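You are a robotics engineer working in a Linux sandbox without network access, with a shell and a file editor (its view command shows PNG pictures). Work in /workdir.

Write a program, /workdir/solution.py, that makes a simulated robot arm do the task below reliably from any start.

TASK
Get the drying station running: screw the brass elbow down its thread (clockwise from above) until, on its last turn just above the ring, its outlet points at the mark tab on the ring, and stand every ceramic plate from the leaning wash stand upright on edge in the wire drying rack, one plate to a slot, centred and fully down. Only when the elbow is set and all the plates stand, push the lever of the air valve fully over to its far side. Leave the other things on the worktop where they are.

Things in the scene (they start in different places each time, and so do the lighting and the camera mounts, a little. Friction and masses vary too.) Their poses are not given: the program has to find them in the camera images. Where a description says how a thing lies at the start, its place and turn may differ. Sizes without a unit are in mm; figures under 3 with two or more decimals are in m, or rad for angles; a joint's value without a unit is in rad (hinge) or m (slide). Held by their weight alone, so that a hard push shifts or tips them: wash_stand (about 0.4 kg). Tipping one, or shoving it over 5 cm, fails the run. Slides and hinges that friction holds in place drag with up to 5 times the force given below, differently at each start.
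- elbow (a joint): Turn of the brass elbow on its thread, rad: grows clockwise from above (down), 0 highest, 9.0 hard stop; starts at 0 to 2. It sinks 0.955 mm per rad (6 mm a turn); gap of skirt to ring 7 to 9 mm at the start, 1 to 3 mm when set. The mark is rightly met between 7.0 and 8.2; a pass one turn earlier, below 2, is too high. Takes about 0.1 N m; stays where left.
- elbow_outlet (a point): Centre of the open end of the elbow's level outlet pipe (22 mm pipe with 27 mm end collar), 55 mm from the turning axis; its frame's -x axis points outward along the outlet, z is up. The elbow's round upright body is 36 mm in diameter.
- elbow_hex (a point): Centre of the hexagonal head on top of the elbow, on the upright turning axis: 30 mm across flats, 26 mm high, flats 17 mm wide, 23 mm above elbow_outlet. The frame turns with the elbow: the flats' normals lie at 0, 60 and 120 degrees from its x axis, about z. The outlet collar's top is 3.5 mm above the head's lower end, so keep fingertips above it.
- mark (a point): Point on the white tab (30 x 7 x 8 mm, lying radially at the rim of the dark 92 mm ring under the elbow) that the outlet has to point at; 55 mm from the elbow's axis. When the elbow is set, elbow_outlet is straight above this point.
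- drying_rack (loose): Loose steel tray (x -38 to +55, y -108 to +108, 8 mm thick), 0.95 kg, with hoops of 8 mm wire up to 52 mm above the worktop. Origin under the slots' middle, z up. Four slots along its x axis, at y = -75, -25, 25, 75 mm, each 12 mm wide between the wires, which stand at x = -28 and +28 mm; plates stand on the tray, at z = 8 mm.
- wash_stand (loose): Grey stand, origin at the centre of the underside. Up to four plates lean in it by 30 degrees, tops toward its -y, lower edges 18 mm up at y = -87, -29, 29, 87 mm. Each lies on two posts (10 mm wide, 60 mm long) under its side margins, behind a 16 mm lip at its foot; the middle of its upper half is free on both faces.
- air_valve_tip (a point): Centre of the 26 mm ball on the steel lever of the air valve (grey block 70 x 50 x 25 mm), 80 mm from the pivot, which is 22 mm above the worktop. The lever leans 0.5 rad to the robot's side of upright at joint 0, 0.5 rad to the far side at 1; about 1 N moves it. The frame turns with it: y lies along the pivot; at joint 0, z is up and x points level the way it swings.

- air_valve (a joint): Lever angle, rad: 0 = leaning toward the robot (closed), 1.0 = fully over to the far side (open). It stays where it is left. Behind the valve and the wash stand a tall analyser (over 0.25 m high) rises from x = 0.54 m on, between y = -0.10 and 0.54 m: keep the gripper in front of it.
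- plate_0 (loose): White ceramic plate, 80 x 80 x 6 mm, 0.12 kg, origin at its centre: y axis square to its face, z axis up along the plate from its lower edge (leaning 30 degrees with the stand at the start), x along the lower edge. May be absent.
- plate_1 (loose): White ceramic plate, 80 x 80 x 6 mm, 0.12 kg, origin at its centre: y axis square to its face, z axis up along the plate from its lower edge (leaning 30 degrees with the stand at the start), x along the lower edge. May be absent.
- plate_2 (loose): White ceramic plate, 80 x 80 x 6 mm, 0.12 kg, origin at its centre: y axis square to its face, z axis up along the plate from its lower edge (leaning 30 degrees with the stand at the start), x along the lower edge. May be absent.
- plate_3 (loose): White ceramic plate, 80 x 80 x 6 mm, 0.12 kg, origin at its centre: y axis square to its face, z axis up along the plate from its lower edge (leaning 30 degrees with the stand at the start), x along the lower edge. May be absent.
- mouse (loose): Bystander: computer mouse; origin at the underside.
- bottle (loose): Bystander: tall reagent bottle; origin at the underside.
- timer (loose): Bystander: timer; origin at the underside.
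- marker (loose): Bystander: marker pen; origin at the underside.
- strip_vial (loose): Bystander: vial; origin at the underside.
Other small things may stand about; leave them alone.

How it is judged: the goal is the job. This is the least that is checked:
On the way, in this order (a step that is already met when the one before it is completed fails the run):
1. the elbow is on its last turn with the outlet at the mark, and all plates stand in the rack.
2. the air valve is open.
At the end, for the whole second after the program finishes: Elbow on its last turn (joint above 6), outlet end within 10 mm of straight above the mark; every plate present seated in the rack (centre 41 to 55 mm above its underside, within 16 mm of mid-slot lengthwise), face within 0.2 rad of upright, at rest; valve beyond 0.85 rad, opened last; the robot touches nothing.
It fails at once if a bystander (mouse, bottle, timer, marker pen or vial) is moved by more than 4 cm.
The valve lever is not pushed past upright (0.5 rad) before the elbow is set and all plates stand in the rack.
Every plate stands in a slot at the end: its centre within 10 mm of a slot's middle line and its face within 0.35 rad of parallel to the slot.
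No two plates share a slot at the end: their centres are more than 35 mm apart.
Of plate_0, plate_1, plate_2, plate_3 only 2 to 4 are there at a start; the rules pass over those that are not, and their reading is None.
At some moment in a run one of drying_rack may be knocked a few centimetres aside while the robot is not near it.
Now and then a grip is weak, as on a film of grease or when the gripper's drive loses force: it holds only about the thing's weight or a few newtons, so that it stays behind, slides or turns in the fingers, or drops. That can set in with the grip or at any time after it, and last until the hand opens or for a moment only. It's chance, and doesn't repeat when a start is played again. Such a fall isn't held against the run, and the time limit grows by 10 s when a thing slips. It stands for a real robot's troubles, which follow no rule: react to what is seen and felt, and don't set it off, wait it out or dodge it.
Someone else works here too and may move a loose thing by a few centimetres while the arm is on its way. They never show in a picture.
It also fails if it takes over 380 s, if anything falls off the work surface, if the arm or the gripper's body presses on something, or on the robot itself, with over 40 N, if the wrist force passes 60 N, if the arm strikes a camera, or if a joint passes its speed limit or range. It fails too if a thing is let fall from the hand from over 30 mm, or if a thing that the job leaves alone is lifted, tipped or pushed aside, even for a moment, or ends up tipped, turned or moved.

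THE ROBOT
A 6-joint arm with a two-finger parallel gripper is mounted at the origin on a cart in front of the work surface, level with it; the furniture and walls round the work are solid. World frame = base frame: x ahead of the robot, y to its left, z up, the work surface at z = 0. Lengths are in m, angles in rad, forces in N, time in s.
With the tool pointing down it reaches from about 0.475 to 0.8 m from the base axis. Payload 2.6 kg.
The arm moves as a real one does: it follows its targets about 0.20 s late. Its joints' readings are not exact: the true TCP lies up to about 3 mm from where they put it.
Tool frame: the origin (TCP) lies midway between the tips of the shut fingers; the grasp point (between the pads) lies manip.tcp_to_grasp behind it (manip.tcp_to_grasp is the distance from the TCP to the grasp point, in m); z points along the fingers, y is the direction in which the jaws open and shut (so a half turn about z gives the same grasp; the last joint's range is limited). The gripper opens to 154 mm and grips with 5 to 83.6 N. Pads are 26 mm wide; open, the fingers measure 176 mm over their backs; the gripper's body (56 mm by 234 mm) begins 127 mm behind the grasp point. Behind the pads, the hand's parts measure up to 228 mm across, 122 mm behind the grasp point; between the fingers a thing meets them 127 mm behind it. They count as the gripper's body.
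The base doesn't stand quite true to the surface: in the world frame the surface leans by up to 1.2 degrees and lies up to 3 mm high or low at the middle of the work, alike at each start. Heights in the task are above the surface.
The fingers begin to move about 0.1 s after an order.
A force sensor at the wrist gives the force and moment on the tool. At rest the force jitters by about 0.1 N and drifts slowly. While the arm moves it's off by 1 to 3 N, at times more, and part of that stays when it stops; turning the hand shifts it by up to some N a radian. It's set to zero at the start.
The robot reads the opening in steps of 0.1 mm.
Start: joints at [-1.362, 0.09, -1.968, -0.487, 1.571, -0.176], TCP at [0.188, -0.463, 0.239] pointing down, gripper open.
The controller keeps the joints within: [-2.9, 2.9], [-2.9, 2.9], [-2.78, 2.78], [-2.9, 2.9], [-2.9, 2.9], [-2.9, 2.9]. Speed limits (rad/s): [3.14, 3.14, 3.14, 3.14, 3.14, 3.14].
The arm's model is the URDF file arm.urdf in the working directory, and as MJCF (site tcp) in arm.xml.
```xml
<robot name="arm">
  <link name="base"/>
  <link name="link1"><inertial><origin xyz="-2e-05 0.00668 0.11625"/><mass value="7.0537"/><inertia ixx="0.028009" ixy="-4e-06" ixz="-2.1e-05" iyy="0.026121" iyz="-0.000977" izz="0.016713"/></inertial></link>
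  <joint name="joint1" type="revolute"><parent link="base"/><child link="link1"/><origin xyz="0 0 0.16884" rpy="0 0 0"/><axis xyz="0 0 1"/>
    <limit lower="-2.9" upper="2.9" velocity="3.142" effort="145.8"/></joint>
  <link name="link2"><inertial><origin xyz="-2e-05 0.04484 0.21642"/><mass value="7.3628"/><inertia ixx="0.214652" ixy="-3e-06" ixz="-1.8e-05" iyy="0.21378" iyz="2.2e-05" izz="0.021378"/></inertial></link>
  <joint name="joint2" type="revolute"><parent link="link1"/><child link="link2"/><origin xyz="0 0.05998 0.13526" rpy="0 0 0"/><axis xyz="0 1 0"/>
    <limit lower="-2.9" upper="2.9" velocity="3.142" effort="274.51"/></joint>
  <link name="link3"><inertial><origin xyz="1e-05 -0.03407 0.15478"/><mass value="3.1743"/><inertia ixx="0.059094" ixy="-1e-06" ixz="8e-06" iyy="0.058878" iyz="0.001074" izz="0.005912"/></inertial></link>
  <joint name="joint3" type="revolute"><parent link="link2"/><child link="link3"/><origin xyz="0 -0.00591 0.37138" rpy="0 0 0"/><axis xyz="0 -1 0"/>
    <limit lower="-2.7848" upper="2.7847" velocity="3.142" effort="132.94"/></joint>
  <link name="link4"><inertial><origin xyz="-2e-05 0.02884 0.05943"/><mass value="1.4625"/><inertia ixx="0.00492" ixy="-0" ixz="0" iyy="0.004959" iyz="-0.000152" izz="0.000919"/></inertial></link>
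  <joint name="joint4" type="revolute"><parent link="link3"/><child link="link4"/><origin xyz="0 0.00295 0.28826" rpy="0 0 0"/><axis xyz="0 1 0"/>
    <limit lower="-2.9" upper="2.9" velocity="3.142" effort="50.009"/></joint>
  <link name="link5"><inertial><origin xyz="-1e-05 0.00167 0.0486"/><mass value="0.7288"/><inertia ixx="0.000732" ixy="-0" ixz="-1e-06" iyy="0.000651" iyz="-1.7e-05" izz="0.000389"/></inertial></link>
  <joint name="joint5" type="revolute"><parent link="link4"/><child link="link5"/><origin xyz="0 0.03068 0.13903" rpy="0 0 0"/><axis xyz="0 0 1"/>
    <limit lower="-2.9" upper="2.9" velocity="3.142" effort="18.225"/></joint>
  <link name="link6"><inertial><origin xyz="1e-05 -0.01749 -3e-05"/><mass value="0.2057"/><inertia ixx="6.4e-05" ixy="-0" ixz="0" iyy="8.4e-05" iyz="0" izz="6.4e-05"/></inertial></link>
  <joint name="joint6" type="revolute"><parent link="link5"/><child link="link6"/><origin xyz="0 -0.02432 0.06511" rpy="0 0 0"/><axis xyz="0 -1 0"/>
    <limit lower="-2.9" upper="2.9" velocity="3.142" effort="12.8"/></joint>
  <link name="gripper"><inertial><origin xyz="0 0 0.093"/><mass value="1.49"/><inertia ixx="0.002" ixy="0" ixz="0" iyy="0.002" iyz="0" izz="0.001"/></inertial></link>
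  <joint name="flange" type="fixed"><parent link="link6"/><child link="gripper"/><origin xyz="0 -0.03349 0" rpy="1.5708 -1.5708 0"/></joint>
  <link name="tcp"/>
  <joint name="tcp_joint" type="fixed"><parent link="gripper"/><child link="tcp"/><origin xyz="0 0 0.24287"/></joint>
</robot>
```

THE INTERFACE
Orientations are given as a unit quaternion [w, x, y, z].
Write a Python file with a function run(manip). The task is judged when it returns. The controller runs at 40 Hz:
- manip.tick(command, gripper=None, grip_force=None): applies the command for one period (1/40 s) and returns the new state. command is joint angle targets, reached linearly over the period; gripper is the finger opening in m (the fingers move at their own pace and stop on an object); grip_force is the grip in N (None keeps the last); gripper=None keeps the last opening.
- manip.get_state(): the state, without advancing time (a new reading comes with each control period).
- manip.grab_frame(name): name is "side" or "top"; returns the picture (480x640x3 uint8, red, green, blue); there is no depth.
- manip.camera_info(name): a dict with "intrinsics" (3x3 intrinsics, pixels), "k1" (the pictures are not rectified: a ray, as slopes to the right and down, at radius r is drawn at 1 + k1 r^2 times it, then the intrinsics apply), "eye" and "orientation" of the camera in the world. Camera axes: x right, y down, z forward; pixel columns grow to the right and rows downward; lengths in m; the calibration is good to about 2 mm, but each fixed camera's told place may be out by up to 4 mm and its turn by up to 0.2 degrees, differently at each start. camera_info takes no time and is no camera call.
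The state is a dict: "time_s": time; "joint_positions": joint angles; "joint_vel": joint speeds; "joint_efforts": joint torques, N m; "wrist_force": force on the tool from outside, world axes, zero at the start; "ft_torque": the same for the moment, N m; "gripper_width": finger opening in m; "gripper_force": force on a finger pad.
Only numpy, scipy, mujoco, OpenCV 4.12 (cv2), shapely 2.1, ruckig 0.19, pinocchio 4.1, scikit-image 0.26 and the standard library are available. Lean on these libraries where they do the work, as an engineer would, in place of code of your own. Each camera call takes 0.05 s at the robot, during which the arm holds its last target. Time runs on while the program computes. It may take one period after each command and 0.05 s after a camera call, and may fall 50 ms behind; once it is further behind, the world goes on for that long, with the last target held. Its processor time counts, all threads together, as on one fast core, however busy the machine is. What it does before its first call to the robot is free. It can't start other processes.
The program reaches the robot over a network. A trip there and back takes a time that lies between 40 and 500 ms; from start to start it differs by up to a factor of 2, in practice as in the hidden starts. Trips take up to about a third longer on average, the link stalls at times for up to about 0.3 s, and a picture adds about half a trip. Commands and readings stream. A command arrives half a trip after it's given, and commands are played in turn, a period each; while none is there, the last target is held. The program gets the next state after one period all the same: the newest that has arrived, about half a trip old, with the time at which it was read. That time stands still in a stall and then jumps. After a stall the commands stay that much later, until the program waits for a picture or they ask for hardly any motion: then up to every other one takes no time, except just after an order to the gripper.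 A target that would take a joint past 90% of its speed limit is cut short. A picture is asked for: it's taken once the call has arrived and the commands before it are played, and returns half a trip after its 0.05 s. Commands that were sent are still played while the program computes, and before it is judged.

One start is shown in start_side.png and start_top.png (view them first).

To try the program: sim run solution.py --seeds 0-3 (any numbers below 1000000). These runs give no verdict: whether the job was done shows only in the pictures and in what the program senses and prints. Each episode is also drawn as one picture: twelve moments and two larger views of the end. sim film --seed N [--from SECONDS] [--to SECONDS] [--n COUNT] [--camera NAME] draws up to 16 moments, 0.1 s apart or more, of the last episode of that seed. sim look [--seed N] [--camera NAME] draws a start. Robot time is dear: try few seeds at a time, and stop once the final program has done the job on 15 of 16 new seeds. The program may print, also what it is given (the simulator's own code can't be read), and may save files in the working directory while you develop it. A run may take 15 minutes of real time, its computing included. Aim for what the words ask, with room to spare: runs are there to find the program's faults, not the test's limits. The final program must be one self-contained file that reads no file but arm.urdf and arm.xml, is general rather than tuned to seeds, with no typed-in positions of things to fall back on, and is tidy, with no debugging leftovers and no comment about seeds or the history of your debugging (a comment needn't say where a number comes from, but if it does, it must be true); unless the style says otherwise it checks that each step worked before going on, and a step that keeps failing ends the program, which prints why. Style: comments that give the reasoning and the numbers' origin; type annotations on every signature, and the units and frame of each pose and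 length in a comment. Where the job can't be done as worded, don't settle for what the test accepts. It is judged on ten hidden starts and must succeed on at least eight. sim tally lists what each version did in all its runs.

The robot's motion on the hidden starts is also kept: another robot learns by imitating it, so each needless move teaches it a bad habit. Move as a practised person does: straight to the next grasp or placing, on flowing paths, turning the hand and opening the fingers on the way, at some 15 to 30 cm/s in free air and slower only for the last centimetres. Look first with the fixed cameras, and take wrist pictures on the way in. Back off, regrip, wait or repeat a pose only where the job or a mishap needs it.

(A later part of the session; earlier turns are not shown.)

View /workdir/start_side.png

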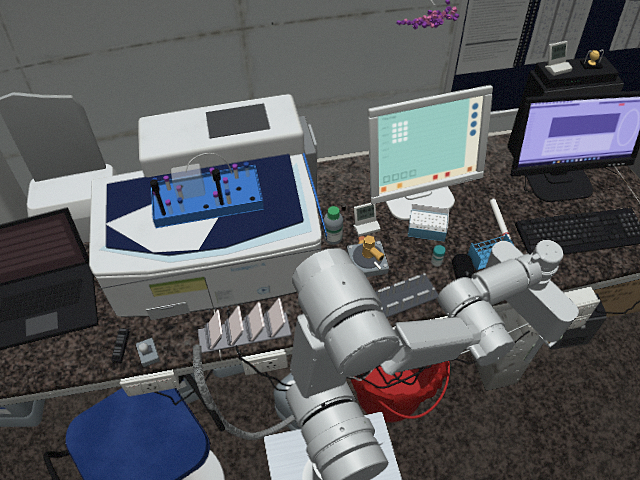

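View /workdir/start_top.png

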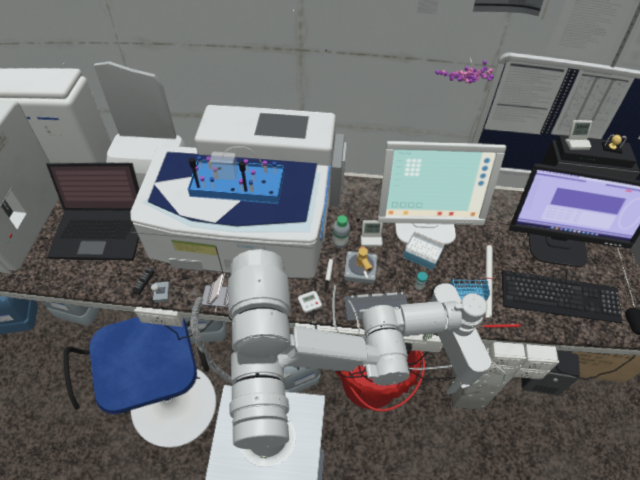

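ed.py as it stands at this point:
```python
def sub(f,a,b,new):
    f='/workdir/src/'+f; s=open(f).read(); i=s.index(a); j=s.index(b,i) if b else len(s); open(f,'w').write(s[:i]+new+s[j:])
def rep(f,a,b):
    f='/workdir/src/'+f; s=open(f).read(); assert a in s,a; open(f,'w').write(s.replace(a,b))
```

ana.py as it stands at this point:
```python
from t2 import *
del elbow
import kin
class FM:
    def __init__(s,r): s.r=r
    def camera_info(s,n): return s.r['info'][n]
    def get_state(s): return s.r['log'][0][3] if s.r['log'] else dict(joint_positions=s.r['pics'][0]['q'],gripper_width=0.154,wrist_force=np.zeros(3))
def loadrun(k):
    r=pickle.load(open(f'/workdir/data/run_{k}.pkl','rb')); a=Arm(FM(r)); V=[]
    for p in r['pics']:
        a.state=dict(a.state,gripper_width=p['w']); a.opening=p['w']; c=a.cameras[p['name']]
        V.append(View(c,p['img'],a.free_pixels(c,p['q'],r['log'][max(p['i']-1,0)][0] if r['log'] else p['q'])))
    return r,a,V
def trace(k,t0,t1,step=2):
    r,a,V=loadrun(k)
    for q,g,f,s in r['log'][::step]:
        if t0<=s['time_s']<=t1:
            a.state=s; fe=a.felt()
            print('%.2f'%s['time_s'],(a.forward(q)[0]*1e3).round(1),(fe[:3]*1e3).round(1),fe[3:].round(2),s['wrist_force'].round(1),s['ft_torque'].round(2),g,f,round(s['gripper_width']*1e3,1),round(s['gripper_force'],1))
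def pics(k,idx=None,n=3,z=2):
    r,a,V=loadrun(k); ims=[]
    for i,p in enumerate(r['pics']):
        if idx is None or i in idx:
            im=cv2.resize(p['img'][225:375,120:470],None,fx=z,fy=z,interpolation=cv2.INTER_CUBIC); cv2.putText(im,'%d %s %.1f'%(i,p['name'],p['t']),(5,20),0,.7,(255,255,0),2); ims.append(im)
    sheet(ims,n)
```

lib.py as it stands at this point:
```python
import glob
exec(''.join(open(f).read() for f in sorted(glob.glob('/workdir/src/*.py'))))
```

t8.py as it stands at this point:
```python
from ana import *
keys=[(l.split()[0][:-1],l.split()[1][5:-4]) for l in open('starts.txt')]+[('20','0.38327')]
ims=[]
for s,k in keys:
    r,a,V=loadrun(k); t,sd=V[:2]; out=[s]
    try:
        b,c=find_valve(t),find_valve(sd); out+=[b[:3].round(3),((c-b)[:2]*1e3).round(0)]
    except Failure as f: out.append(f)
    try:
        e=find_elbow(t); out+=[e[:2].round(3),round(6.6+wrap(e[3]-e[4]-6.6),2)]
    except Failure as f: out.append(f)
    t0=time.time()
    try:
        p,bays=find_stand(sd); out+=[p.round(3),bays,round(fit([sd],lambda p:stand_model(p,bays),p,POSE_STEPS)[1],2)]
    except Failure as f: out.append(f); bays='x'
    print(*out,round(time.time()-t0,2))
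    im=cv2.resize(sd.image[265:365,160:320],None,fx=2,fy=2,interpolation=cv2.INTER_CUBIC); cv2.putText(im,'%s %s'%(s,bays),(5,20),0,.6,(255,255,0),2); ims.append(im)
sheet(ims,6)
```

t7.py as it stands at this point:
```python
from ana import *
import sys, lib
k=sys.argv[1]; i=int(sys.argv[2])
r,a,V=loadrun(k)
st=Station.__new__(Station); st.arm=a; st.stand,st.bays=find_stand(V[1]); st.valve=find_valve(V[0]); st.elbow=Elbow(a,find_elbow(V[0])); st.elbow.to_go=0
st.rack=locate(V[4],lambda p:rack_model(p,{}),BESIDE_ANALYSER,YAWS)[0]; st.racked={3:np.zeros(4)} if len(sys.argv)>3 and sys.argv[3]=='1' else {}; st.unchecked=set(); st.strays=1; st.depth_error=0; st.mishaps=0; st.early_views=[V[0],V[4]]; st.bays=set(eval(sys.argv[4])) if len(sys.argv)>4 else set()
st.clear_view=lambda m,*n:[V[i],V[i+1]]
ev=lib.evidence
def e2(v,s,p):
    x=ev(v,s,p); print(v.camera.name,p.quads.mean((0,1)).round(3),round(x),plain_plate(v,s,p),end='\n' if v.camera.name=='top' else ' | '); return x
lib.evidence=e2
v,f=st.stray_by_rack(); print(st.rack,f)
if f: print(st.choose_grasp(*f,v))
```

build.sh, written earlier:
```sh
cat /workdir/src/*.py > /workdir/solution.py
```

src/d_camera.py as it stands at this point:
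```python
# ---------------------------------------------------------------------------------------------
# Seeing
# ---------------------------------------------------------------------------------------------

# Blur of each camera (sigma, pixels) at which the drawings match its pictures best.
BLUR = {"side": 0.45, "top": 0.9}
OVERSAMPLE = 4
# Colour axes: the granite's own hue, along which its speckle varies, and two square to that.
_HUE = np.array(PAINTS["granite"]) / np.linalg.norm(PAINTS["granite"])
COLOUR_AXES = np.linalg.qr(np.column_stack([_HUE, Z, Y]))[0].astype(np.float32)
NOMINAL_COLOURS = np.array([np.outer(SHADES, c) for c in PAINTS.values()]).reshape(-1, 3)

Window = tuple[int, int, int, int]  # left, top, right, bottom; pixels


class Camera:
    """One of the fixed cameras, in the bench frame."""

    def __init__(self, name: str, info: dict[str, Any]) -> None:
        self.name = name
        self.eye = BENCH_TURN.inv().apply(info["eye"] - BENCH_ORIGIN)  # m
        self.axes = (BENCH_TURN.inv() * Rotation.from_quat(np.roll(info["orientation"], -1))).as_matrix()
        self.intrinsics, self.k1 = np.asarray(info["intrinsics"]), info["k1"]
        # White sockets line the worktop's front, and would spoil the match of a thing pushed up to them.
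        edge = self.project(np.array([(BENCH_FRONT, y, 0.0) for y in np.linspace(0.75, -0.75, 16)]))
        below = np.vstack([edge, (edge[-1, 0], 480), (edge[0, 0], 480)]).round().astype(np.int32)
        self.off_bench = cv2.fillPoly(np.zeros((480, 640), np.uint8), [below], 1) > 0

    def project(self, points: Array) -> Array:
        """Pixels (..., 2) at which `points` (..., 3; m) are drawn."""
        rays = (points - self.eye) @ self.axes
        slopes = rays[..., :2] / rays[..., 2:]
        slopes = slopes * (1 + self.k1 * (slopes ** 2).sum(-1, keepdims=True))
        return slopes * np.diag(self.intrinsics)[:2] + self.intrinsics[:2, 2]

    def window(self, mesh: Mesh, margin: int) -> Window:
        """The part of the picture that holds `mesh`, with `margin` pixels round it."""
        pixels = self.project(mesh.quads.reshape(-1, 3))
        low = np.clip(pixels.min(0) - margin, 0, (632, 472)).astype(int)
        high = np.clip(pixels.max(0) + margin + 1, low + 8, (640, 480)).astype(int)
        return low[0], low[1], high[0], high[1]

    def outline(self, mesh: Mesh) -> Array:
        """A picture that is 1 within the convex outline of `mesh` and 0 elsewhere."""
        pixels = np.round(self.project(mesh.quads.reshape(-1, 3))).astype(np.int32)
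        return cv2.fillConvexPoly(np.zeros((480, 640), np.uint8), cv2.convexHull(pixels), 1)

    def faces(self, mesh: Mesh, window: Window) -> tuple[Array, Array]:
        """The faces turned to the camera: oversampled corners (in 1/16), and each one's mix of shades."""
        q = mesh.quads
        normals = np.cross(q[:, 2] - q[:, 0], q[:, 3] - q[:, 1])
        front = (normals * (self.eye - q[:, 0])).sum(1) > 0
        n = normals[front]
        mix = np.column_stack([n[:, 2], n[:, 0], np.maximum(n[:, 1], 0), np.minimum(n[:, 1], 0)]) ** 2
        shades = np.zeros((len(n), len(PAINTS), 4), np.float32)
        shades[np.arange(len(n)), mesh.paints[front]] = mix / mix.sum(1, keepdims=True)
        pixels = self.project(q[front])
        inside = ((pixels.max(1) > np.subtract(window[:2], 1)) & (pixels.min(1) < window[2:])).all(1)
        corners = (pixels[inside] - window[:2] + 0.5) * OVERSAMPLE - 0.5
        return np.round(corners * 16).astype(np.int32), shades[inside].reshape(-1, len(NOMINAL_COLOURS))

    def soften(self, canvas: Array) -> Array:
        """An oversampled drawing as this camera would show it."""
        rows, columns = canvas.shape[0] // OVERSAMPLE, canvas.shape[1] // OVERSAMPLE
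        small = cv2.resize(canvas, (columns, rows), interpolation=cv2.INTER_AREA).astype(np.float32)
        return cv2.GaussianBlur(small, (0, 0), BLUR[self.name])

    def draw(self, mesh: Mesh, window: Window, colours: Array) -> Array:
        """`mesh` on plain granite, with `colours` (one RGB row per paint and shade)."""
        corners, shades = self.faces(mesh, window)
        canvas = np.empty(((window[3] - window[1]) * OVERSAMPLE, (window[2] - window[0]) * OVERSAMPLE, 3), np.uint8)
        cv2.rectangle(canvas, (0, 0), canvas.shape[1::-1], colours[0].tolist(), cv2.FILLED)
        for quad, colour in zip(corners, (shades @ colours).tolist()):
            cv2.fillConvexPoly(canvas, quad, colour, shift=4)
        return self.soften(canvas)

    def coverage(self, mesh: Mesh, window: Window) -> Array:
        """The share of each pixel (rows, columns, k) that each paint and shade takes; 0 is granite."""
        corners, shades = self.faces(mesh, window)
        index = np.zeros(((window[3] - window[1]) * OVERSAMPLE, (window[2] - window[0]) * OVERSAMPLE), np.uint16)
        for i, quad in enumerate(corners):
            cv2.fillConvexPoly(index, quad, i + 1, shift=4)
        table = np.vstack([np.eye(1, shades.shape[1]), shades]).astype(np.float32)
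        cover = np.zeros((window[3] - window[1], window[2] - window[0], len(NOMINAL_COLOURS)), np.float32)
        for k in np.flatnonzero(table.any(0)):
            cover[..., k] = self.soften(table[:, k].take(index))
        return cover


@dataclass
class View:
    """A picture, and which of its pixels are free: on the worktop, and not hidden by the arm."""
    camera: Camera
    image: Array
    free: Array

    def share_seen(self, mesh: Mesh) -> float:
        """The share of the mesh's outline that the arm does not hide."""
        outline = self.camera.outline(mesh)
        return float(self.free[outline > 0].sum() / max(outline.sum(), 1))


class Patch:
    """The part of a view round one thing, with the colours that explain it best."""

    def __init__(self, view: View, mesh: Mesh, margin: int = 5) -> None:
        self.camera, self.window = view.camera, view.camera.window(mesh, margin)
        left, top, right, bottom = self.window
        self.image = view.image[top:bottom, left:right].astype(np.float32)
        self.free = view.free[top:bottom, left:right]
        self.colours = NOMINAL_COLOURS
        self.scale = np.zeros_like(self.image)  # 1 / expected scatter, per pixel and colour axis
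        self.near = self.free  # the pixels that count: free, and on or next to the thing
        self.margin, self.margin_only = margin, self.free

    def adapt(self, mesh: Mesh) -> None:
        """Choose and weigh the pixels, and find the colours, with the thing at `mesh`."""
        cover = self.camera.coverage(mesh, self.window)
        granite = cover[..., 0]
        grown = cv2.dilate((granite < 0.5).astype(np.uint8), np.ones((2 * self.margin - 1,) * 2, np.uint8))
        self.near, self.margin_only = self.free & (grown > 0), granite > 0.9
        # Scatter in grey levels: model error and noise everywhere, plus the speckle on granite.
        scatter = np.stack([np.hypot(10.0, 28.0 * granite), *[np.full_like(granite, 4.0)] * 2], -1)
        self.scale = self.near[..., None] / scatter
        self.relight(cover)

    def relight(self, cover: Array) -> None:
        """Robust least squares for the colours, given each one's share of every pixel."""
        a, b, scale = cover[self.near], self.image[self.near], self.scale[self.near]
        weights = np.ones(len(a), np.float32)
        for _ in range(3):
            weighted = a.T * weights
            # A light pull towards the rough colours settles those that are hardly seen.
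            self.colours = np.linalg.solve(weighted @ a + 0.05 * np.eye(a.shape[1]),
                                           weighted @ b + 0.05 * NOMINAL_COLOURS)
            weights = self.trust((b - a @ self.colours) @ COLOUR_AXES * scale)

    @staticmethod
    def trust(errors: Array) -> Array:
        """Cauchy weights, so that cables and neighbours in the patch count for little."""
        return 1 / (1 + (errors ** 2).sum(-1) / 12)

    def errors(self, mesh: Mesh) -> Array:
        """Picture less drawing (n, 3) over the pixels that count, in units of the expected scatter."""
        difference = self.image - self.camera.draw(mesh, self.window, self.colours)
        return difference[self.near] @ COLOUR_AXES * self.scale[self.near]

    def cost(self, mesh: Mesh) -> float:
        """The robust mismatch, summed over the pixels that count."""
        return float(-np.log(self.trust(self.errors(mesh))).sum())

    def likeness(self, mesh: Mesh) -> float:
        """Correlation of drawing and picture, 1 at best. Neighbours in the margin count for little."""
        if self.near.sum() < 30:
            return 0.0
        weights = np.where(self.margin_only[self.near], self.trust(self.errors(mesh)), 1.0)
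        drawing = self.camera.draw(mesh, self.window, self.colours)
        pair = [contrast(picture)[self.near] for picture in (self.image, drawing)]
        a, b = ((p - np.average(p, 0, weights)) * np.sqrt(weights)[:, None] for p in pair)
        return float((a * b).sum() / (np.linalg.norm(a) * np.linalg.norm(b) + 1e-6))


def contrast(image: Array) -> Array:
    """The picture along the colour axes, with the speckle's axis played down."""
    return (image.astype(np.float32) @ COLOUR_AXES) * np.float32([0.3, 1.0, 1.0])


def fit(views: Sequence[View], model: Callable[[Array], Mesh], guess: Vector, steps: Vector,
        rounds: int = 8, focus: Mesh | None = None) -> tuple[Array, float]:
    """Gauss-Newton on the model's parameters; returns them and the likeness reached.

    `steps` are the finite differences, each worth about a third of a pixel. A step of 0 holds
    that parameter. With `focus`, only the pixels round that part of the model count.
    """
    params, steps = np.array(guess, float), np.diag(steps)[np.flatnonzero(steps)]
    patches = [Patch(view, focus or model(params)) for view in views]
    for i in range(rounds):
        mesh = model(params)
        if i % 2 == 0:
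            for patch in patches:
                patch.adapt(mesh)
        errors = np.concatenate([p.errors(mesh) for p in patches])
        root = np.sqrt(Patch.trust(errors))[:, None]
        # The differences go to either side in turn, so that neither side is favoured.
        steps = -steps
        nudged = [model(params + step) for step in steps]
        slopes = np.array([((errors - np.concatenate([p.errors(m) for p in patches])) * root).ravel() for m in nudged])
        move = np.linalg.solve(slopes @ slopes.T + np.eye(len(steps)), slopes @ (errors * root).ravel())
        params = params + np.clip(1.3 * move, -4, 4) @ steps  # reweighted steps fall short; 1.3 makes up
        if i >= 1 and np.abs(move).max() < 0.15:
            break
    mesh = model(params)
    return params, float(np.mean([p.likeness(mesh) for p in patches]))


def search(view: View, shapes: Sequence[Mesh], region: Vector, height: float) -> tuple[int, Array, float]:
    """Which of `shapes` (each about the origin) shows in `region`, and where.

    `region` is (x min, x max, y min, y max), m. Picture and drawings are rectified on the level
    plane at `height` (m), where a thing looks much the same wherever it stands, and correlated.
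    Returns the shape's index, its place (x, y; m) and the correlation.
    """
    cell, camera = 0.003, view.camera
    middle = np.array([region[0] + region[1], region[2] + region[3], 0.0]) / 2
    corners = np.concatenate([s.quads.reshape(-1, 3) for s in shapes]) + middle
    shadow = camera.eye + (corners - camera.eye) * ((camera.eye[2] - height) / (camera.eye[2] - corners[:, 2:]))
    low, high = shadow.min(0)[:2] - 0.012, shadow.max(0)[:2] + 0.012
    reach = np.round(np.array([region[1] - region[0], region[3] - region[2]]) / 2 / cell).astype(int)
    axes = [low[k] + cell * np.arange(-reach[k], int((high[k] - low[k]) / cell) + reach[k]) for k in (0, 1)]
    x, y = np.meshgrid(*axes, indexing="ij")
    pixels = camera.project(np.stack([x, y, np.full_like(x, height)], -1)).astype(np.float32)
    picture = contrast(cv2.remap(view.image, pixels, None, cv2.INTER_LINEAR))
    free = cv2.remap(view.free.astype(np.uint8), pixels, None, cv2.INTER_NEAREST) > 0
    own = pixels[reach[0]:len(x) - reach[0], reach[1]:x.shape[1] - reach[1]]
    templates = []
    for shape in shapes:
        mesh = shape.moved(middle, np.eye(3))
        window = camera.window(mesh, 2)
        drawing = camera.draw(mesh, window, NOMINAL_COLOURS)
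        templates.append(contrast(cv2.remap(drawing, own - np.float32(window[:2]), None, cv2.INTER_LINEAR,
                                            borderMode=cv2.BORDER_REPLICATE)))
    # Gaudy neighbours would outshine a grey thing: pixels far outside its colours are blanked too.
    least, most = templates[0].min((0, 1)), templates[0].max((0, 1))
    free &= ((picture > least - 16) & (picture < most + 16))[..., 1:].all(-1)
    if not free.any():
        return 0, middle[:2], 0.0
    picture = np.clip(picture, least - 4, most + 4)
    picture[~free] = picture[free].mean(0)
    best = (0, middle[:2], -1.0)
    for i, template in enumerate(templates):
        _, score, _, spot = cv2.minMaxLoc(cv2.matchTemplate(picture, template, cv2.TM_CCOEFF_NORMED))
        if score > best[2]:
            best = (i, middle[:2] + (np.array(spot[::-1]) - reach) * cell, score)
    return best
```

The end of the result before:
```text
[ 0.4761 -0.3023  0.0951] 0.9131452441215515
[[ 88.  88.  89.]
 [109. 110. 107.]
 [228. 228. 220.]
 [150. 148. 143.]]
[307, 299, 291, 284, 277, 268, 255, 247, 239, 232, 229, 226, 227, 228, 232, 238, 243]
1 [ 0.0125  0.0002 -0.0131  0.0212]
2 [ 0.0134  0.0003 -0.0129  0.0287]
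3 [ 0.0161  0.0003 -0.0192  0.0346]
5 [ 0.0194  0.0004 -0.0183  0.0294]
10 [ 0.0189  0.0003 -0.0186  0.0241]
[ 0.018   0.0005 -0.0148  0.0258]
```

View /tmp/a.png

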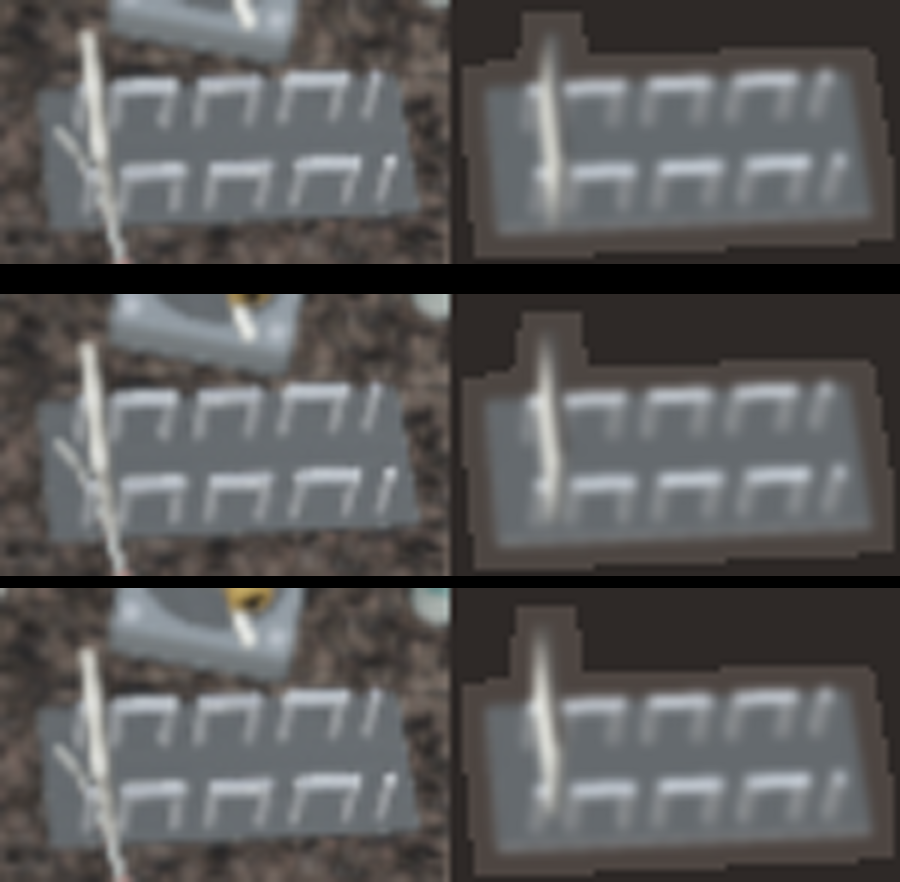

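```bash
cd /workdir && python - <<'E'
from ed import *
rep('d_camera.py','''            # A light pull towards the rough colours settles those that are hardly seen.
            self.colours = np.linalg.solve(weighted @ a + 0.05 * np.eye(a.shape[1]),
                                           weighted @ b + 0.05 * NOMINAL_COLOURS)
''','''            self.colours = np.linalg.solve(weighted @ a + COLOUR_PRIOR, weighted @ b + COLOUR_PRIOR @ NOMINAL_COLOURS)
''')
rep('d_camera.py','''
Window =''','''# How firmly fitted colours are held (in pixels' worth): lightly to the rough ones, and more firmly to
# the ratios of one paint's shades. Seen edge on, a plate's faces could otherwise trade colours.
COLOUR_PRIOR = np.kron(np.eye(len(PAINTS)), 1.05 * np.eye(4) - np.outer(SHADES, SHADES) / (SHADES @ SHADES))

Window =''')
E
sh build.sh; cat > t11.py <<'E'
from ana import *
import lib
def prior(w): return np.kron(np.eye(len(PAINTS)), (w+.05) * np.eye(4) - w*np.outer(SHADES, SHADES) / (SHADES @ SHADES))
for k,n in (('s203',2),('0.37314',4),('0.38327',2),('0.36839',2),('0.36539',3),('0.39809',3),('0.37415',2),('0.36723',4),('0.39029',3),('0.39576',3),('0.39473',2),('0.38704',2)):
    r,a,V=loadrun(k); tops=[i for i,p in enumerate(r['pics']) if p['name']=='top']
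    first=tops[3]; last=tops[-1]
    for w in (0,0.3,1,3):
        lib.COLOUR_PRIOR=prior(w); out=[]
        for i,m in ((first,1),(last,n)):
            pl={3-j:np.zeros(4) for j in range(m)}
            rack,l=locate(V[i],lambda p:rack_model(p,pl),BESIDE_ANALYSER,YAWS)
            for s in pl: pl[s]=refit_racked(V[i],rack,pl,s)
            out+=[(rack*1e3).round(1),round(l,2),[round(o[0]*1e3,1) for o in pl.values()]]
        print(k,w,*out)
E
python t11.py | sed 's/np.float64//g'
```

```text
s203 0 [ 476.2 -302.2   95.4] 0.91 [(18.6)] [ 476.5 -304.3   90.8] 0.93 [(3.8), (6.5)]
s203 0.3 [ 476.2 -302.2   95.6] 0.91 [(15.6)] [ 476.3 -304.3   90.3] 0.93 [(4.2), (7.1)]
s203 1 [ 476.2 -302.2   95.6] 0.91 [(10.2)] [ 476.4 -304.3   90.8] 0.93 [(4.4), (8.0)]
s203 3 [ 476.2 -302.2   96.9] 0.91 [(4.0)] [ 476.4 -304.2   90.7] 0.93 [(3.9), (6.5)]
0.37314 0 [ 450.7 -356.8 -114.8] 0.88 [(48.1)] [ 451.5 -360.9 -105.3] 0.91 [(7.7), (4.7), (5.5), (3.9)]
0.37314 0.3 [ 450.7 -356.9 -115.1] 0.88 [(48.1)] [ 451.8 -361.  -104.7] 0.92 [(7.1), (4.5), (4.8), (3.5)]
0.37314 1 [ 451.  -357.  -116.4] 0.88 [(47.6)] [ 451.9 -361.  -106.2] 0.92 [(7.3), (4.5), (5.3), (3.7)]
0.37314 3 [ 451.  -357.1 -117. ] 0.88 [(47.8)] [ 451.6 -361.1 -104.3] 0.92 [(7.9), (4.6), (5.2), (3.7)]
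0.38327 0 [ 453.6 -320.7  173. ] 0.95 [(3.5)] [ 454.3 -322.1  174.1] 0.95 [(1.6), (0.1)]
0.38327 0.3 [ 453.8 -320.6  173. ] 0.95 [(3.1)] [ 454.6 -322.1  175.7] 0.95 [(1.2), (-0.5)]
0.38327 1 [ 453.8 -320.4  171.7] 0.95 [(2.3)] [ 454.8 -321.9  176.4] 0.95 [(1.2), (-0.4)]
0.38327 3 [ 453.8 -320.2  172.6] 0.95 [(2.4)] [ 454.8 -321.8  175.8] 0.95 [(-0.0), (-0.4)]
0.36839 0 [ 478.1 -319.    -5.7] 0.94 [(2.7)] [ 478.1 -319.8   -7.1] 0.94 [(2.7), (0.8)]
0.36839 0.3 [ 478.1 -319.1   -4.3] 0.94 [(1.7)] [ 478.1 -319.8   -6.6] 0.94 [(1.7), (0.7)]
0.36839 1 [ 477.9 -319.3   -4.2] 0.94 [(1.8)] [ 477.9 -319.8   -6.5] 0.94 [(1.7), (1.6)]
0.36839 3 [ 478.1 -319.5   -3. ] 0.93 [(2.0)] [ 478.4 -320.1   -2.2] 0.94 [(1.8), (0.2)]
0.36539 0 [ 449.4 -269.3   78.5] 0.9 [(0.9)] [ 449.5 -271.    83.7] 0.92 [(2.5), (0.7), (-0.4)]
0.36539 0.3 [ 449.2 -269.4   79.7] 0.9 [(1.4)] [ 449.6 -271.    85.3] 0.92 [(1.9), (0.2), (-1.0)]
0.36539 1 [ 449.1 -269.4   79.5] 0.9 [(1.4)] [ 449.7 -271.    85.2] 0.92 [(1.8), (0.2), (-1.2)]
0.36539 3 [ 448.9 -269.5   81.4] 0.9 [(2.6)] [ 449.8 -271.1   84.7] 0.92 [(2.0), (-0.2), (-0.6)]
0.39809 0 [ 482.7 -221.8   91.5] 0.93 [(6.2)] [ 482.6 -223.2   90.4] 0.92 [(7.0), (0.6), (-0.2)]
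0.39809 0.3 [ 482.4 -222.3   87.5] 0.93 [(6.9)] [ 482.6 -223.2   91.4] 0.92 [(8.4), (0.2), (-0.9)]
0.39809 1 [ 482.5 -222.4   85.4] 0.93 [(7.2)] [ 482.4 -223.3   90.6] 0.92 [(7.6), (0.6), (0.1)]
0.39809 3 [ 482.4 -222.6   85.6] 0.93 [(7.2)] [ 482.4 -223.3   91.6] 0.92 [(8.0), (0.7), (-0.8)]
0.37415 0 [ 483.5 -304.4 -234.5] 0.95 [(4.7)] [ 483.2 -304.8 -234.3] 0.95 [(4.5), (-1.9)]
0.37415 0.3 [ 483.7 -304.5 -234.4] 0.95 [(4.5)] [ 483.4 -304.8 -232.4] 0.95 [(4.8), (-2.2)]
0.37415 1 [ 483.7 -304.6 -234.4] 0.95 [(4.4)] [ 483.5 -304.9 -235. ] 0.95 [(4.5), (-2.2)]
0.37415 3 [ 483.7 -304.7 -234.1] 0.95 [(4.4)] [ 483.6 -304.7 -231.6] 0.95 [(4.8), (-2.5)]
0.36723 0 [ 477.  -297.2  -27.5] 0.93 [(6.5)] [ 477.6 -299.7  -25.5] 0.94 [(2.3), (3.9), (3.0), (2.4)]
0.36723 0.3 [ 477.1 -297.2  -26.8] 0.93 [(8.3)] [ 477.6 -299.7  -24.9] 0.94 [(2.9), (4.1), (3.0), (2.7)]
0.36723 1 [ 477.2 -297.4  -26.9] 0.93 [(28.2)] [ 477.6 -299.7  -25.8] 0.94 [(2.8), (4.0), (3.0), (2.5)]
0.36723 3 [ 477.3 -297.2  -27.1] 0.93 [(26.9)] [ 477.6 -299.8  -24.5] 0.94 [(3.5), (4.9), (2.9), (2.3)]
0.39029 0 [ 459.5 -350.5   65.3] 0.92 [(2.8)] [ 461.1 -354.6   67.5] 0.95 [(2.8), (2.5), (-0.3)]
0.39029 0.3 [ 459.4 -350.6   63.1] 0.92 [(5.4)] [ 461.2 -354.6   66.8] 0.95 [(2.4), (2.0), (-1.2)]
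0.39029 1 [ 459.4 -350.4   62.2] 0.92 [(4.9)] [ 461.  -354.6   65.9] 0.95 [(2.3), (2.2), (-1.0)]
0.39029 3 [ 459.3 -350.5   64.8] 0.92 [(6.0)] [ 461.  -354.6   66.9] 0.94 [(2.2), (2.2), (-1.4)]
0.39576 0 [ 515.1 -304.2   -1.9] 0.92 [(3.1)] [ 515.  -304.7   -5.1] 0.92 [(2.6), (-0.0), (0.9)]
0.39576 0.3 [ 514.9 -304.3   -2.9] 0.92 [(2.5)] [ 515.  -304.7   -3.6] 0.92 [(2.6), (-0.2), (0.9)]
0.39576 1 [ 514.8 -304.3   -2.9] 0.92 [(2.9)] [ 514.9 -304.7   -3.7] 0.92 [(2.5), (0.5), (1.1)]
0.39576 3 [ 514.8 -304.3   -3. ] 0.92 [(3.0)] [ 514.8 -304.8   -3.9] 0.92 [(3.1), (-0.4), (1.0)]
0.39473 0 [ 510.3 -284.5 -123.9] 0.93 [(0.1)] [ 510.1 -285.1 -123.2] 0.8 [(41.0), (4.1)]
0.39473 0.3 [ 510.4 -284.5 -125. ] 0.93 [(-0.2)] [ 510.4 -285.1 -124.3] 0.8 [(43.7), (4.8)]
0.39473 1 [ 510.4 -284.4 -122. ] 0.93 [(0.8)] [ 510.5 -284.9 -124. ] 0.8 [(39.4), (4.4)]
0.39473 3 [ 510.5 -284.5 -122. ] 0.92 [(-0.3)] [ 510.5 -284.9 -124.4] 0.79 [(28.4), (4.7)]
0.38704 0 [ 503.3 -408.1 -269.2] 0.97 [(0.5)] [ 502.7 -408.1 -270.2] 0.97 [(1.1), (-1.1)]
0.38704 0.3 [ 503.2 -408.2 -269.4] 0.97 [(0.7)] [ 502.9 -408.  -270.1] 0.97 [(0.4), (-1.6)]
0.38704 1 [ 503.1 -408.1 -270.3] 0.97 [(1.0)] [ 503.1 -408.  -269. ] 0.97 [(1.1), (-1.8)]
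0.38704 3 [ 503.1 -407.8 -270.3] 0.97 [(1.0)] [ 503.1 -407.8 -269.8] 0.97 [(0.8), (-1.8)]
```

```bash
cd /workdir && cat > t12.py <<'E'
from ana import *
import lib
def prior(w): return np.kron(np.eye(len(PAINTS)), (w+.05) * np.eye(4) - w*np.outer(SHADES, SHADES) / (SHADES @ SHADES))
ims=[]
for k,j,slots in (('0.36723',3,[3]),('0.36723',4,[3]),('0.39473',-1,[3,2])):
    r,a,V=loadrun(k); tops=[i for i,p in enumerate(r['pics']) if p['name']=='top']; v=V[tops[j]]; print(r['pics'][tops[j]]['t'])
    lib.COLOUR_PRIOR=prior(3)
    pl={s:np.zeros(4) for s in slots}
    rack,l=locate(v,lambda p:rack_model(p,pl),BESIDE_ANALYSER,YAWS)
    for s in pl: pl[s]=refit_racked(v,rack,pl,s)
    print(pl); ims.append(show(v,rack_model(rack,pl),8))
sheet(ims,1)
E
python t12.py
```

View /tmp/a.png

```text
25.5
{3: array([ 0.0269, -0.002 , -0.0664,  0.0521])}
31.6667
{3: array([ 0.003 , -0.0012, -0.0034, -0.0044])}
53.275
{3: array([ 0.0284, -0.0013, -0.072 , -0.0302]), 2: array([ 0.0047, -0.0003,  0.0064,  0.0077])}
```

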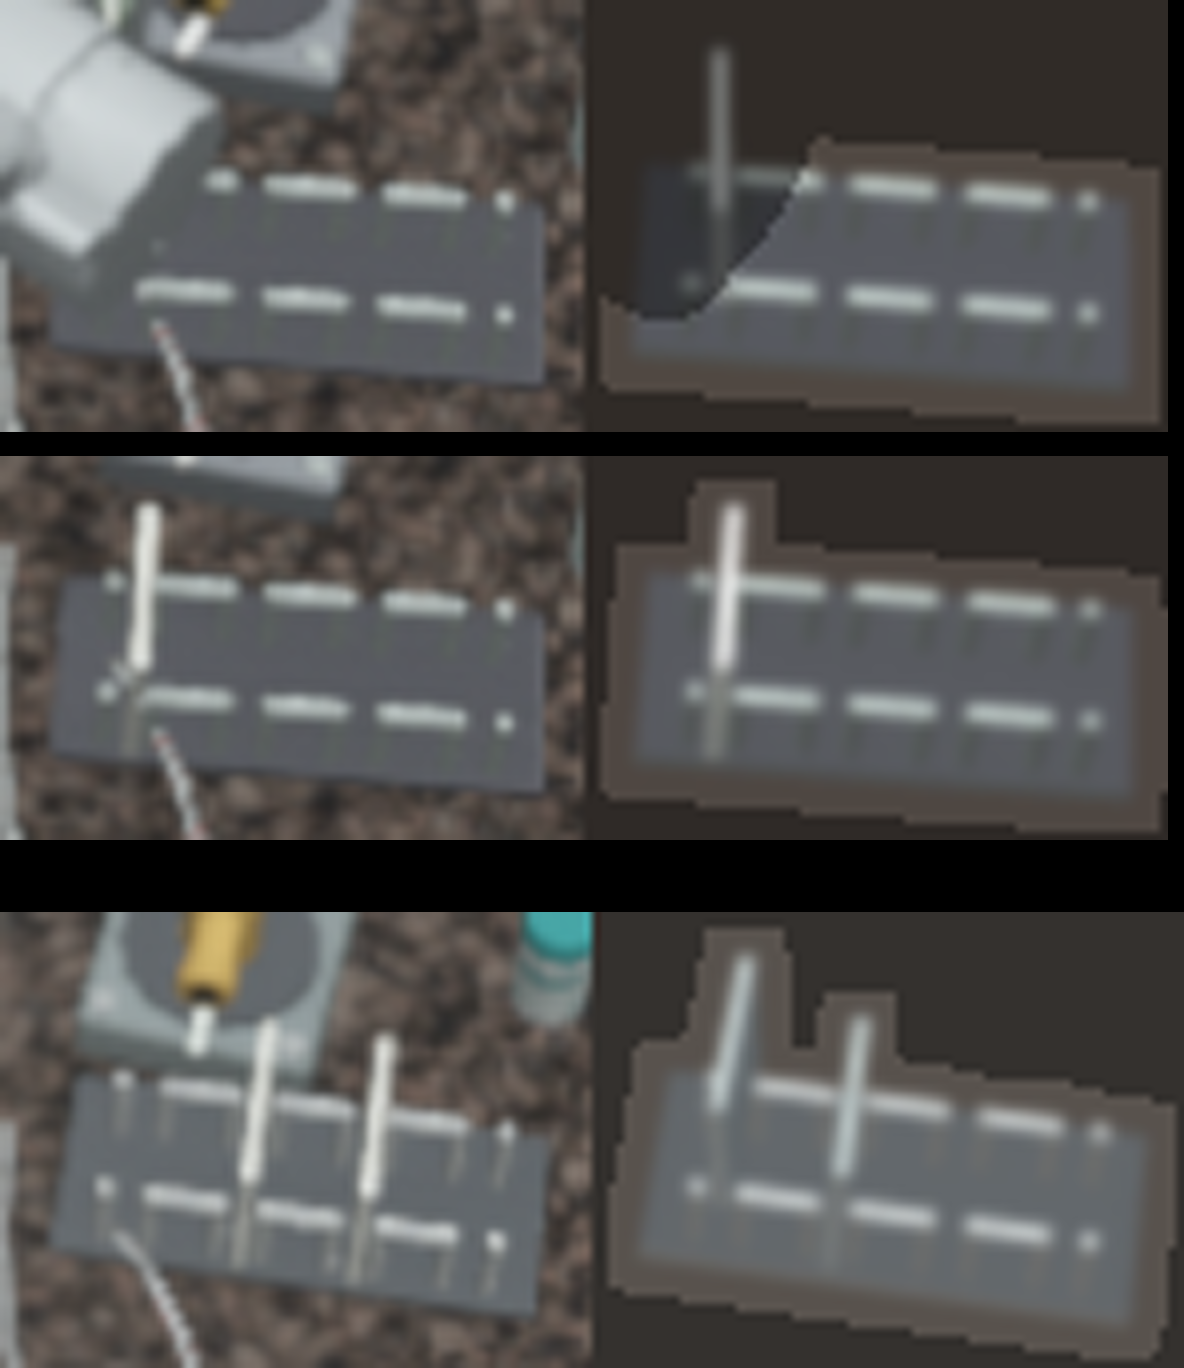

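```bash
cd /workdir && python - <<'E'
from ed import *
rep('d_camera.py','''COLOUR_PRIOR = np.kron(np.eye(len(PAINTS)), 1.05 * np.eye(4) - np.outer(SHADES, SHADES) / (SHADES @ SHADES))''',
'''_OFF_RATIO = np.eye(4) - np.outer(SHADES, SHADES) / (SHADES @ SHADES)
COLOUR_PRIOR = np.kron(np.eye(len(PAINTS)), 0.05 * np.eye(4) + 3.0 * _OFF_RATIO)''')
E
sh build.sh; awk 'length>120' solution.py; python t8.py; python t7.py s112 5 0 "(1,2,3)" | tail -1;  python t7.py s11 9 1 2>&1| grep -A3 "array" | head -5
```

```text
100 [0.47  0.391 0.086] [-1.  8.] [ 0.627 -0.278] 7.43 [ 0.46   0.2   -0.043] {0, 1, 2, 3} 0.96 0.4
101 [0.468 0.417 0.074] [-2. -2.] [ 0.602 -0.307] 5.83 [ 0.462  0.2   -0.025] {0, 1} 0.95 0.38
102 [ 0.474  0.415 -0.151] [ -9. -12.] [ 0.658 -0.267] 5.56 [0.467 0.13  0.055] {0, 1, 3} 0.96 0.38
103 [ 0.467  0.383 -0.079] [-5. -6.] [ 0.626 -0.233] 6.01 [ 0.467  0.165 -0.013] {0, 2, 3} 0.96 0.51
104 [ 0.458  0.408 -0.203] [2. 1.] [ 0.64  -0.255] 6.41 [0.457 0.149 0.003] {0, 1, 2, 3} 0.97 0.61
105 [ 0.474  0.372 -0.224] [-5. -8.] [ 0.617 -0.279] 6.06 [ 0.467  0.167 -0.102] {0, 1, 2, 3} 0.96 0.57
106 [0.474 0.41  0.149] [2. 3.] [ 0.64  -0.307] 7.27 [0.467 0.167 0.093] {0, 2, 3} 0.96 0.58
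107 [ 0.472  0.385 -0.14 ] [2. 6.] [ 0.638 -0.269] 6.68 [ 0.476  0.146 -0.088] {1, 2, 3} 0.94 0.55
108 [ 0.466  0.412 -0.07 ] [9. 7.] [ 0.646 -0.266] 6.25 [ 0.481  0.164 -0.024] {0, 1, 2, 3} 0.96 0.61
109 [ 0.469  0.349 -0.141] [-2. 10.] [ 0.652 -0.244] 6.49 [ 0.47   0.178 -0.009] {0, 2} 0.94 0.56
110 [ 0.459  0.394 -0.094] [10. -3.] [ 0.627 -0.245] 7.14 [ 0.474  0.157 -0.088] {0, 1, 2, 3} 0.97 0.53
111 [0.458 0.356 0.004] [8. 7.] [ 0.599 -0.342] 6.57 [ 0.472  0.142 -0.077] {0, 1, 2, 3} 0.93 0.51
112 [ 0.473  0.378 -0.133] [ -3. -13.] [ 0.628 -0.242] 7.23 [0.479 0.128 0.091] {0, 1, 2, 3} 0.95 0.47
113 [ 0.471  0.407 -0.027] [-7. -4.] [ 0.641 -0.279] 6.98 [ 0.474  0.163 -0.083] {0, 1, 3} 0.96 0.4
114 [ 0.464  0.414 -0.071] [6. 4.] [ 0.619 -0.25 ] 7.03 [0.477 0.132 0.012] {1, 2} 0.96 0.4
115 [ 0.447  0.406 -0.026] [ 6. -0.] [ 0.616 -0.29 ] 7.25 [0.468 0.165 0.017] {0, 1} 0.96 0.43
116 [ 0.475  0.42  -0.145] [ 3. -2.] [ 0.635 -0.246] 6.91 [0.468 0.176 0.051] {0, 2} 0.96 0.42
117 [ 0.474  0.411 -0.078] [2. 0.] [ 0.625 -0.258] 7.34 [ 0.472  0.183 -0.107] {1, 2, 3} 0.9 0.35
118 [0.476 0.401 0.069] [10. -4.] [ 0.622 -0.248] 7.15 [0.48  0.159 0.062] {0, 1, 2, 3} 0.95 0.49
119 [0.478 0.422 0.042] [-4. -0.] [ 0.643 -0.25 ] 7.03 [ 0.478  0.143 -0.065] {0, 3} 0.95 0.48
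120 [ 0.45   0.418 -0.096] [-4.  5.] [ 0.631 -0.319] 5.81 [ 0.459  0.17  -0.02 ] {2, 3} 0.95 0.48
121 [ 0.464  0.412 -0.105] [ 3. 10.] [ 0.61  -0.283] 7.29 [0.467 0.182 0.09 ] {0, 1, 3} 0.95 0.51
122 [ 0.463  0.406 -0.193] [10. -5.] [ 0.64  -0.262] 6.29 [0.481 0.133 0.01 ] {0, 3} 0.95 0.49
123 [ 0.46   0.404 -0.152] [-1. -9.] [ 0.638 -0.238] 6.23 [ 0.453  0.147 -0.004] {0, 1, 2, 3} 0.97 0.48
124 [0.482 0.419 0.098] [-16.   1.] [ 0.644 -0.305] 6.61 [0.461 0.153 0.096] {0, 2} 0.96 0.52
125 [0.46  0.38  0.155] [ 3. -2.] [ 0.638 -0.303] 6.51 [ 0.469  0.165 -0.008] {0, 1} 0.96 0.42
126 [ 0.471  0.381 -0.122] [3. 1.] [ 0.616 -0.292] 6.02 [ 0.47   0.178 -0.079] {0, 1, 2, 3} 0.96 0.38
127 [0.47  0.406 0.171] [-5. -4.] [ 0.621 -0.249] 6.68 [0.465 0.184 0.088] {0, 1} 0.94 0.37
128 [0.469 0.391 0.011] [ 3. -4.] [ 0.635 -0.311] 5.82 [0.477 0.17  0.026] {0, 1, 2, 3} 0.94 0.47
129 [0.449 0.438 0.222] [-5. -1.] [ 0.602 -0.271] 5.95 [ 0.452  0.168 -0.042] {0, 1, 3} 0.95 0.52
130 [ 0.479  0.413 -0.021] [ -4. -10.] [ 0.638 -0.286] 6.17 [0.465 0.146 0.03 ] {2, 3} 0.95 0.55
131 [ 0.458  0.427 -0.006] [ 3. -4.] [ 0.631 -0.308] 6.24 [0.475 0.228 0.096] {1, 2} 0.94 0.57
132 [0.468 0.389 0.034] [-8.  5.] [ 0.637 -0.261] 5.19 [ 0.466  0.195 -0.061] {0, 1, 2, 3} 0.91 0.6
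133 [ 0.455  0.362 -0.072] [-3. -6.] [ 0.644 -0.233] 6.04 [ 0.459  0.152 -0.058] {0, 1, 2, 3} 0.95 0.44
134 [0.474 0.402 0.039] [1. 8.] [ 0.609 -0.349] 7.14 [ 0.452  0.16  -0.003] {0, 2} 0.95 0.48
135 [0.46  0.392 0.009] [5. 6.] [ 0.621 -0.278] 5.86 [ 0.475  0.17  -0.085] {0, 1, 2, 3} 0.96 0.57
136 [0.463 0.449 0.12 ] [-2. -2.] [ 0.657 -0.247] 7.56 [ 0.464  0.196 -0.078] {0, 1, 2} 0.95 0.4
137 [ 0.459  0.367 -0.187] [ 3. -4.] [ 0.619 -0.271] 7.63 [0.472 0.179 0.059] {0, 3} 0.95 0.42
138 [0.449 0.404 0.035] [-2.  6.] [ 0.644 -0.288] 7.8 [0.472 0.168 0.018] {1, 2, 3} 0.94 0.4
139 [ 0.467  0.416 -0.097] [-8. -1.] [ 0.652 -0.271] 6.18 [ 0.472  0.133 -0.078] {0, 1, 2, 3} 0.95 0.56
20 [0.455 0.4   0.162] [5. 1.] [ 0.647 -0.282] 5.68 [0.473 0.163 0.012] {0, 1} 0.93 0.47
[ 0.4833 -0.2785  0.0094] None
[ 0.4514 -0.2975 -0.061 ] (array([ 0.4801, -0.1501,  0.0077]), array([[ 0.0828, -0.032 ,  0.9961],
       [ 0.9921, -0.092 , -0.0854],
       [ 0.0943,  0.9952,  0.0241]]))
Traceback (most recent call last):
```

```bash
cd /workdir && md5sum solution.py && sim run solution.py --seeds 300-303 | cut -c1-220 | grep -v "printed:"
```

```bash
cd /workdir && sim run solution.py --seeds 304-307 | cut -c1-220 | grep -v "printed:"
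```

```text
fdff6a785905bab3db866e73344396d1  solution.py
seed 300: ran (67.25 s, 0.83 s of it while the program computed)
  peaks (forces smoothed over 0.04 s; joint_speed as a share of its limit): {'wrist_N': 28.7, 'joint_speed': 0.74}; upsets: ['drying_rack was moved 15 mm at 2.5 s']
    Done: the outlet is +0.01 rad from the mark, the plates stand +4, -2, -2, -3 mm from mid-slot, and the valve is open.
seed 301: ran (66.36 s, 0.62 s of it while the program computed)
  peaks (forces smoothed over 0.04 s; joint_speed as a share of its limit): {'wrist_N': 26.81, 'joint_speed': 0.71}; upsets: ['drying_rack was moved 23 mm at 2.2 s']
    Done: the outlet is +0.03 rad from the mark, the plates stand +6, +3, +1, -2 mm from mid-slot, and the valve is open.
seed 302: ran (62.2 s, 0.82 s of it while the program computed)
  peaks (forces smoothed over 0.04 s; joint_speed as a share of its limit): {'wrist_N': 24.86, 'joint_speed': 0.72}; upsets: ['drying_rack was moved 35 mm at 2.3 s']
    Done: the outlet is +0.02 rad from the mark, the plates stand +5, +2, -1, +0 mm from mid-slot, and the valve is open.
seed 303: ran (53.11 s, 0.64 s of it while the program computed)
  peaks (forces smoothed over 0.04 s; joint_speed as a share of its limit): {'wrist_N': 30.49, 'joint_speed': 0.74}
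    Done: the outlet is +0.01 rad from the mark, the plates stand +3, -2, -1 mm from mid-slot, and the valve is open.
seed 300 drawn, picture: /workdir/pics/film_120_300.png
seed 301 drawn, picture: /workdir/pics/film_120_301.png
seed 302 drawn, picture: /workdir/pics/film_120_302.png
seed 303 drawn, picture: /workdir/pics/film_120_303.png
4 run
```

```text
seed 304: ran (77.34 s, 1.52 s of it while the program computed)
  peaks (forces smoothed over 0.04 s; joint_speed as a share of its limit): {'wrist_N': 25.08, 'joint_speed': 0.72}
    Mishap: the plate met a wire of the rack.
    Mishap: the plate slipped out of the fingers.
    Found a stray plate at [0.461 0.121 0.056], 1.14 rad from flat.
    Done: the outlet is +0.05 rad from the mark, the plates stand +5, +6, +5, +3 mm from mid-slot, and the valve is open.
seed 305: ran (45.37 s, 0.69 s of it while the program computed)
  peaks (forces smoothed over 0.04 s; joint_speed as a share of its limit): {'wrist_N': 26.83, 'joint_speed': 0.71}; upsets: ['drying_rack was moved 32 mm at 2.2 s', 'drying_rack knocked at 16.8 s']
    Done: the outlet is +0.03 rad from the mark, the plates stand +1, +0 mm from mid-slot, and the valve is open.
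seed 306: ran (68.68 s, 0.68 s of it while the program computed)
  peaks (forces smoothed over 0.04 s; joint_speed as a share of its limit): {'wrist_N': 24.94, 'joint_speed': 0.74}; upsets: ['drying_rack was moved 31 mm at 2.1 s']
    Mishap: the plate met a wire of the rack.
    Done: the outlet is +0.04 rad from the mark, the plates stand +6, -1, -2, -2 mm from mid-slot, and the valve is open.
seed 307: ran (43.51 s, 0.76 s of it while the program computed)
  peaks (forces smoothed over 0.04 s; joint_speed as a share of its limit): {'wrist_N': 31.47, 'joint_speed': 0.7}
    Done: the outlet is +0.02 rad from the mark, the plates stand +2, +1 mm from mid-slot, and the valve is open.
seed 304 drawn, picture: /workdir/pics/film_124_304.png
seed 305 drawn, picture: /workdir/pics/film_124_305.png
seed 306 drawn, picture: /workdir/pics/film_124_306.png
seed 307 drawn, picture: /workdir/pics/film_124_307.png
4 run
```

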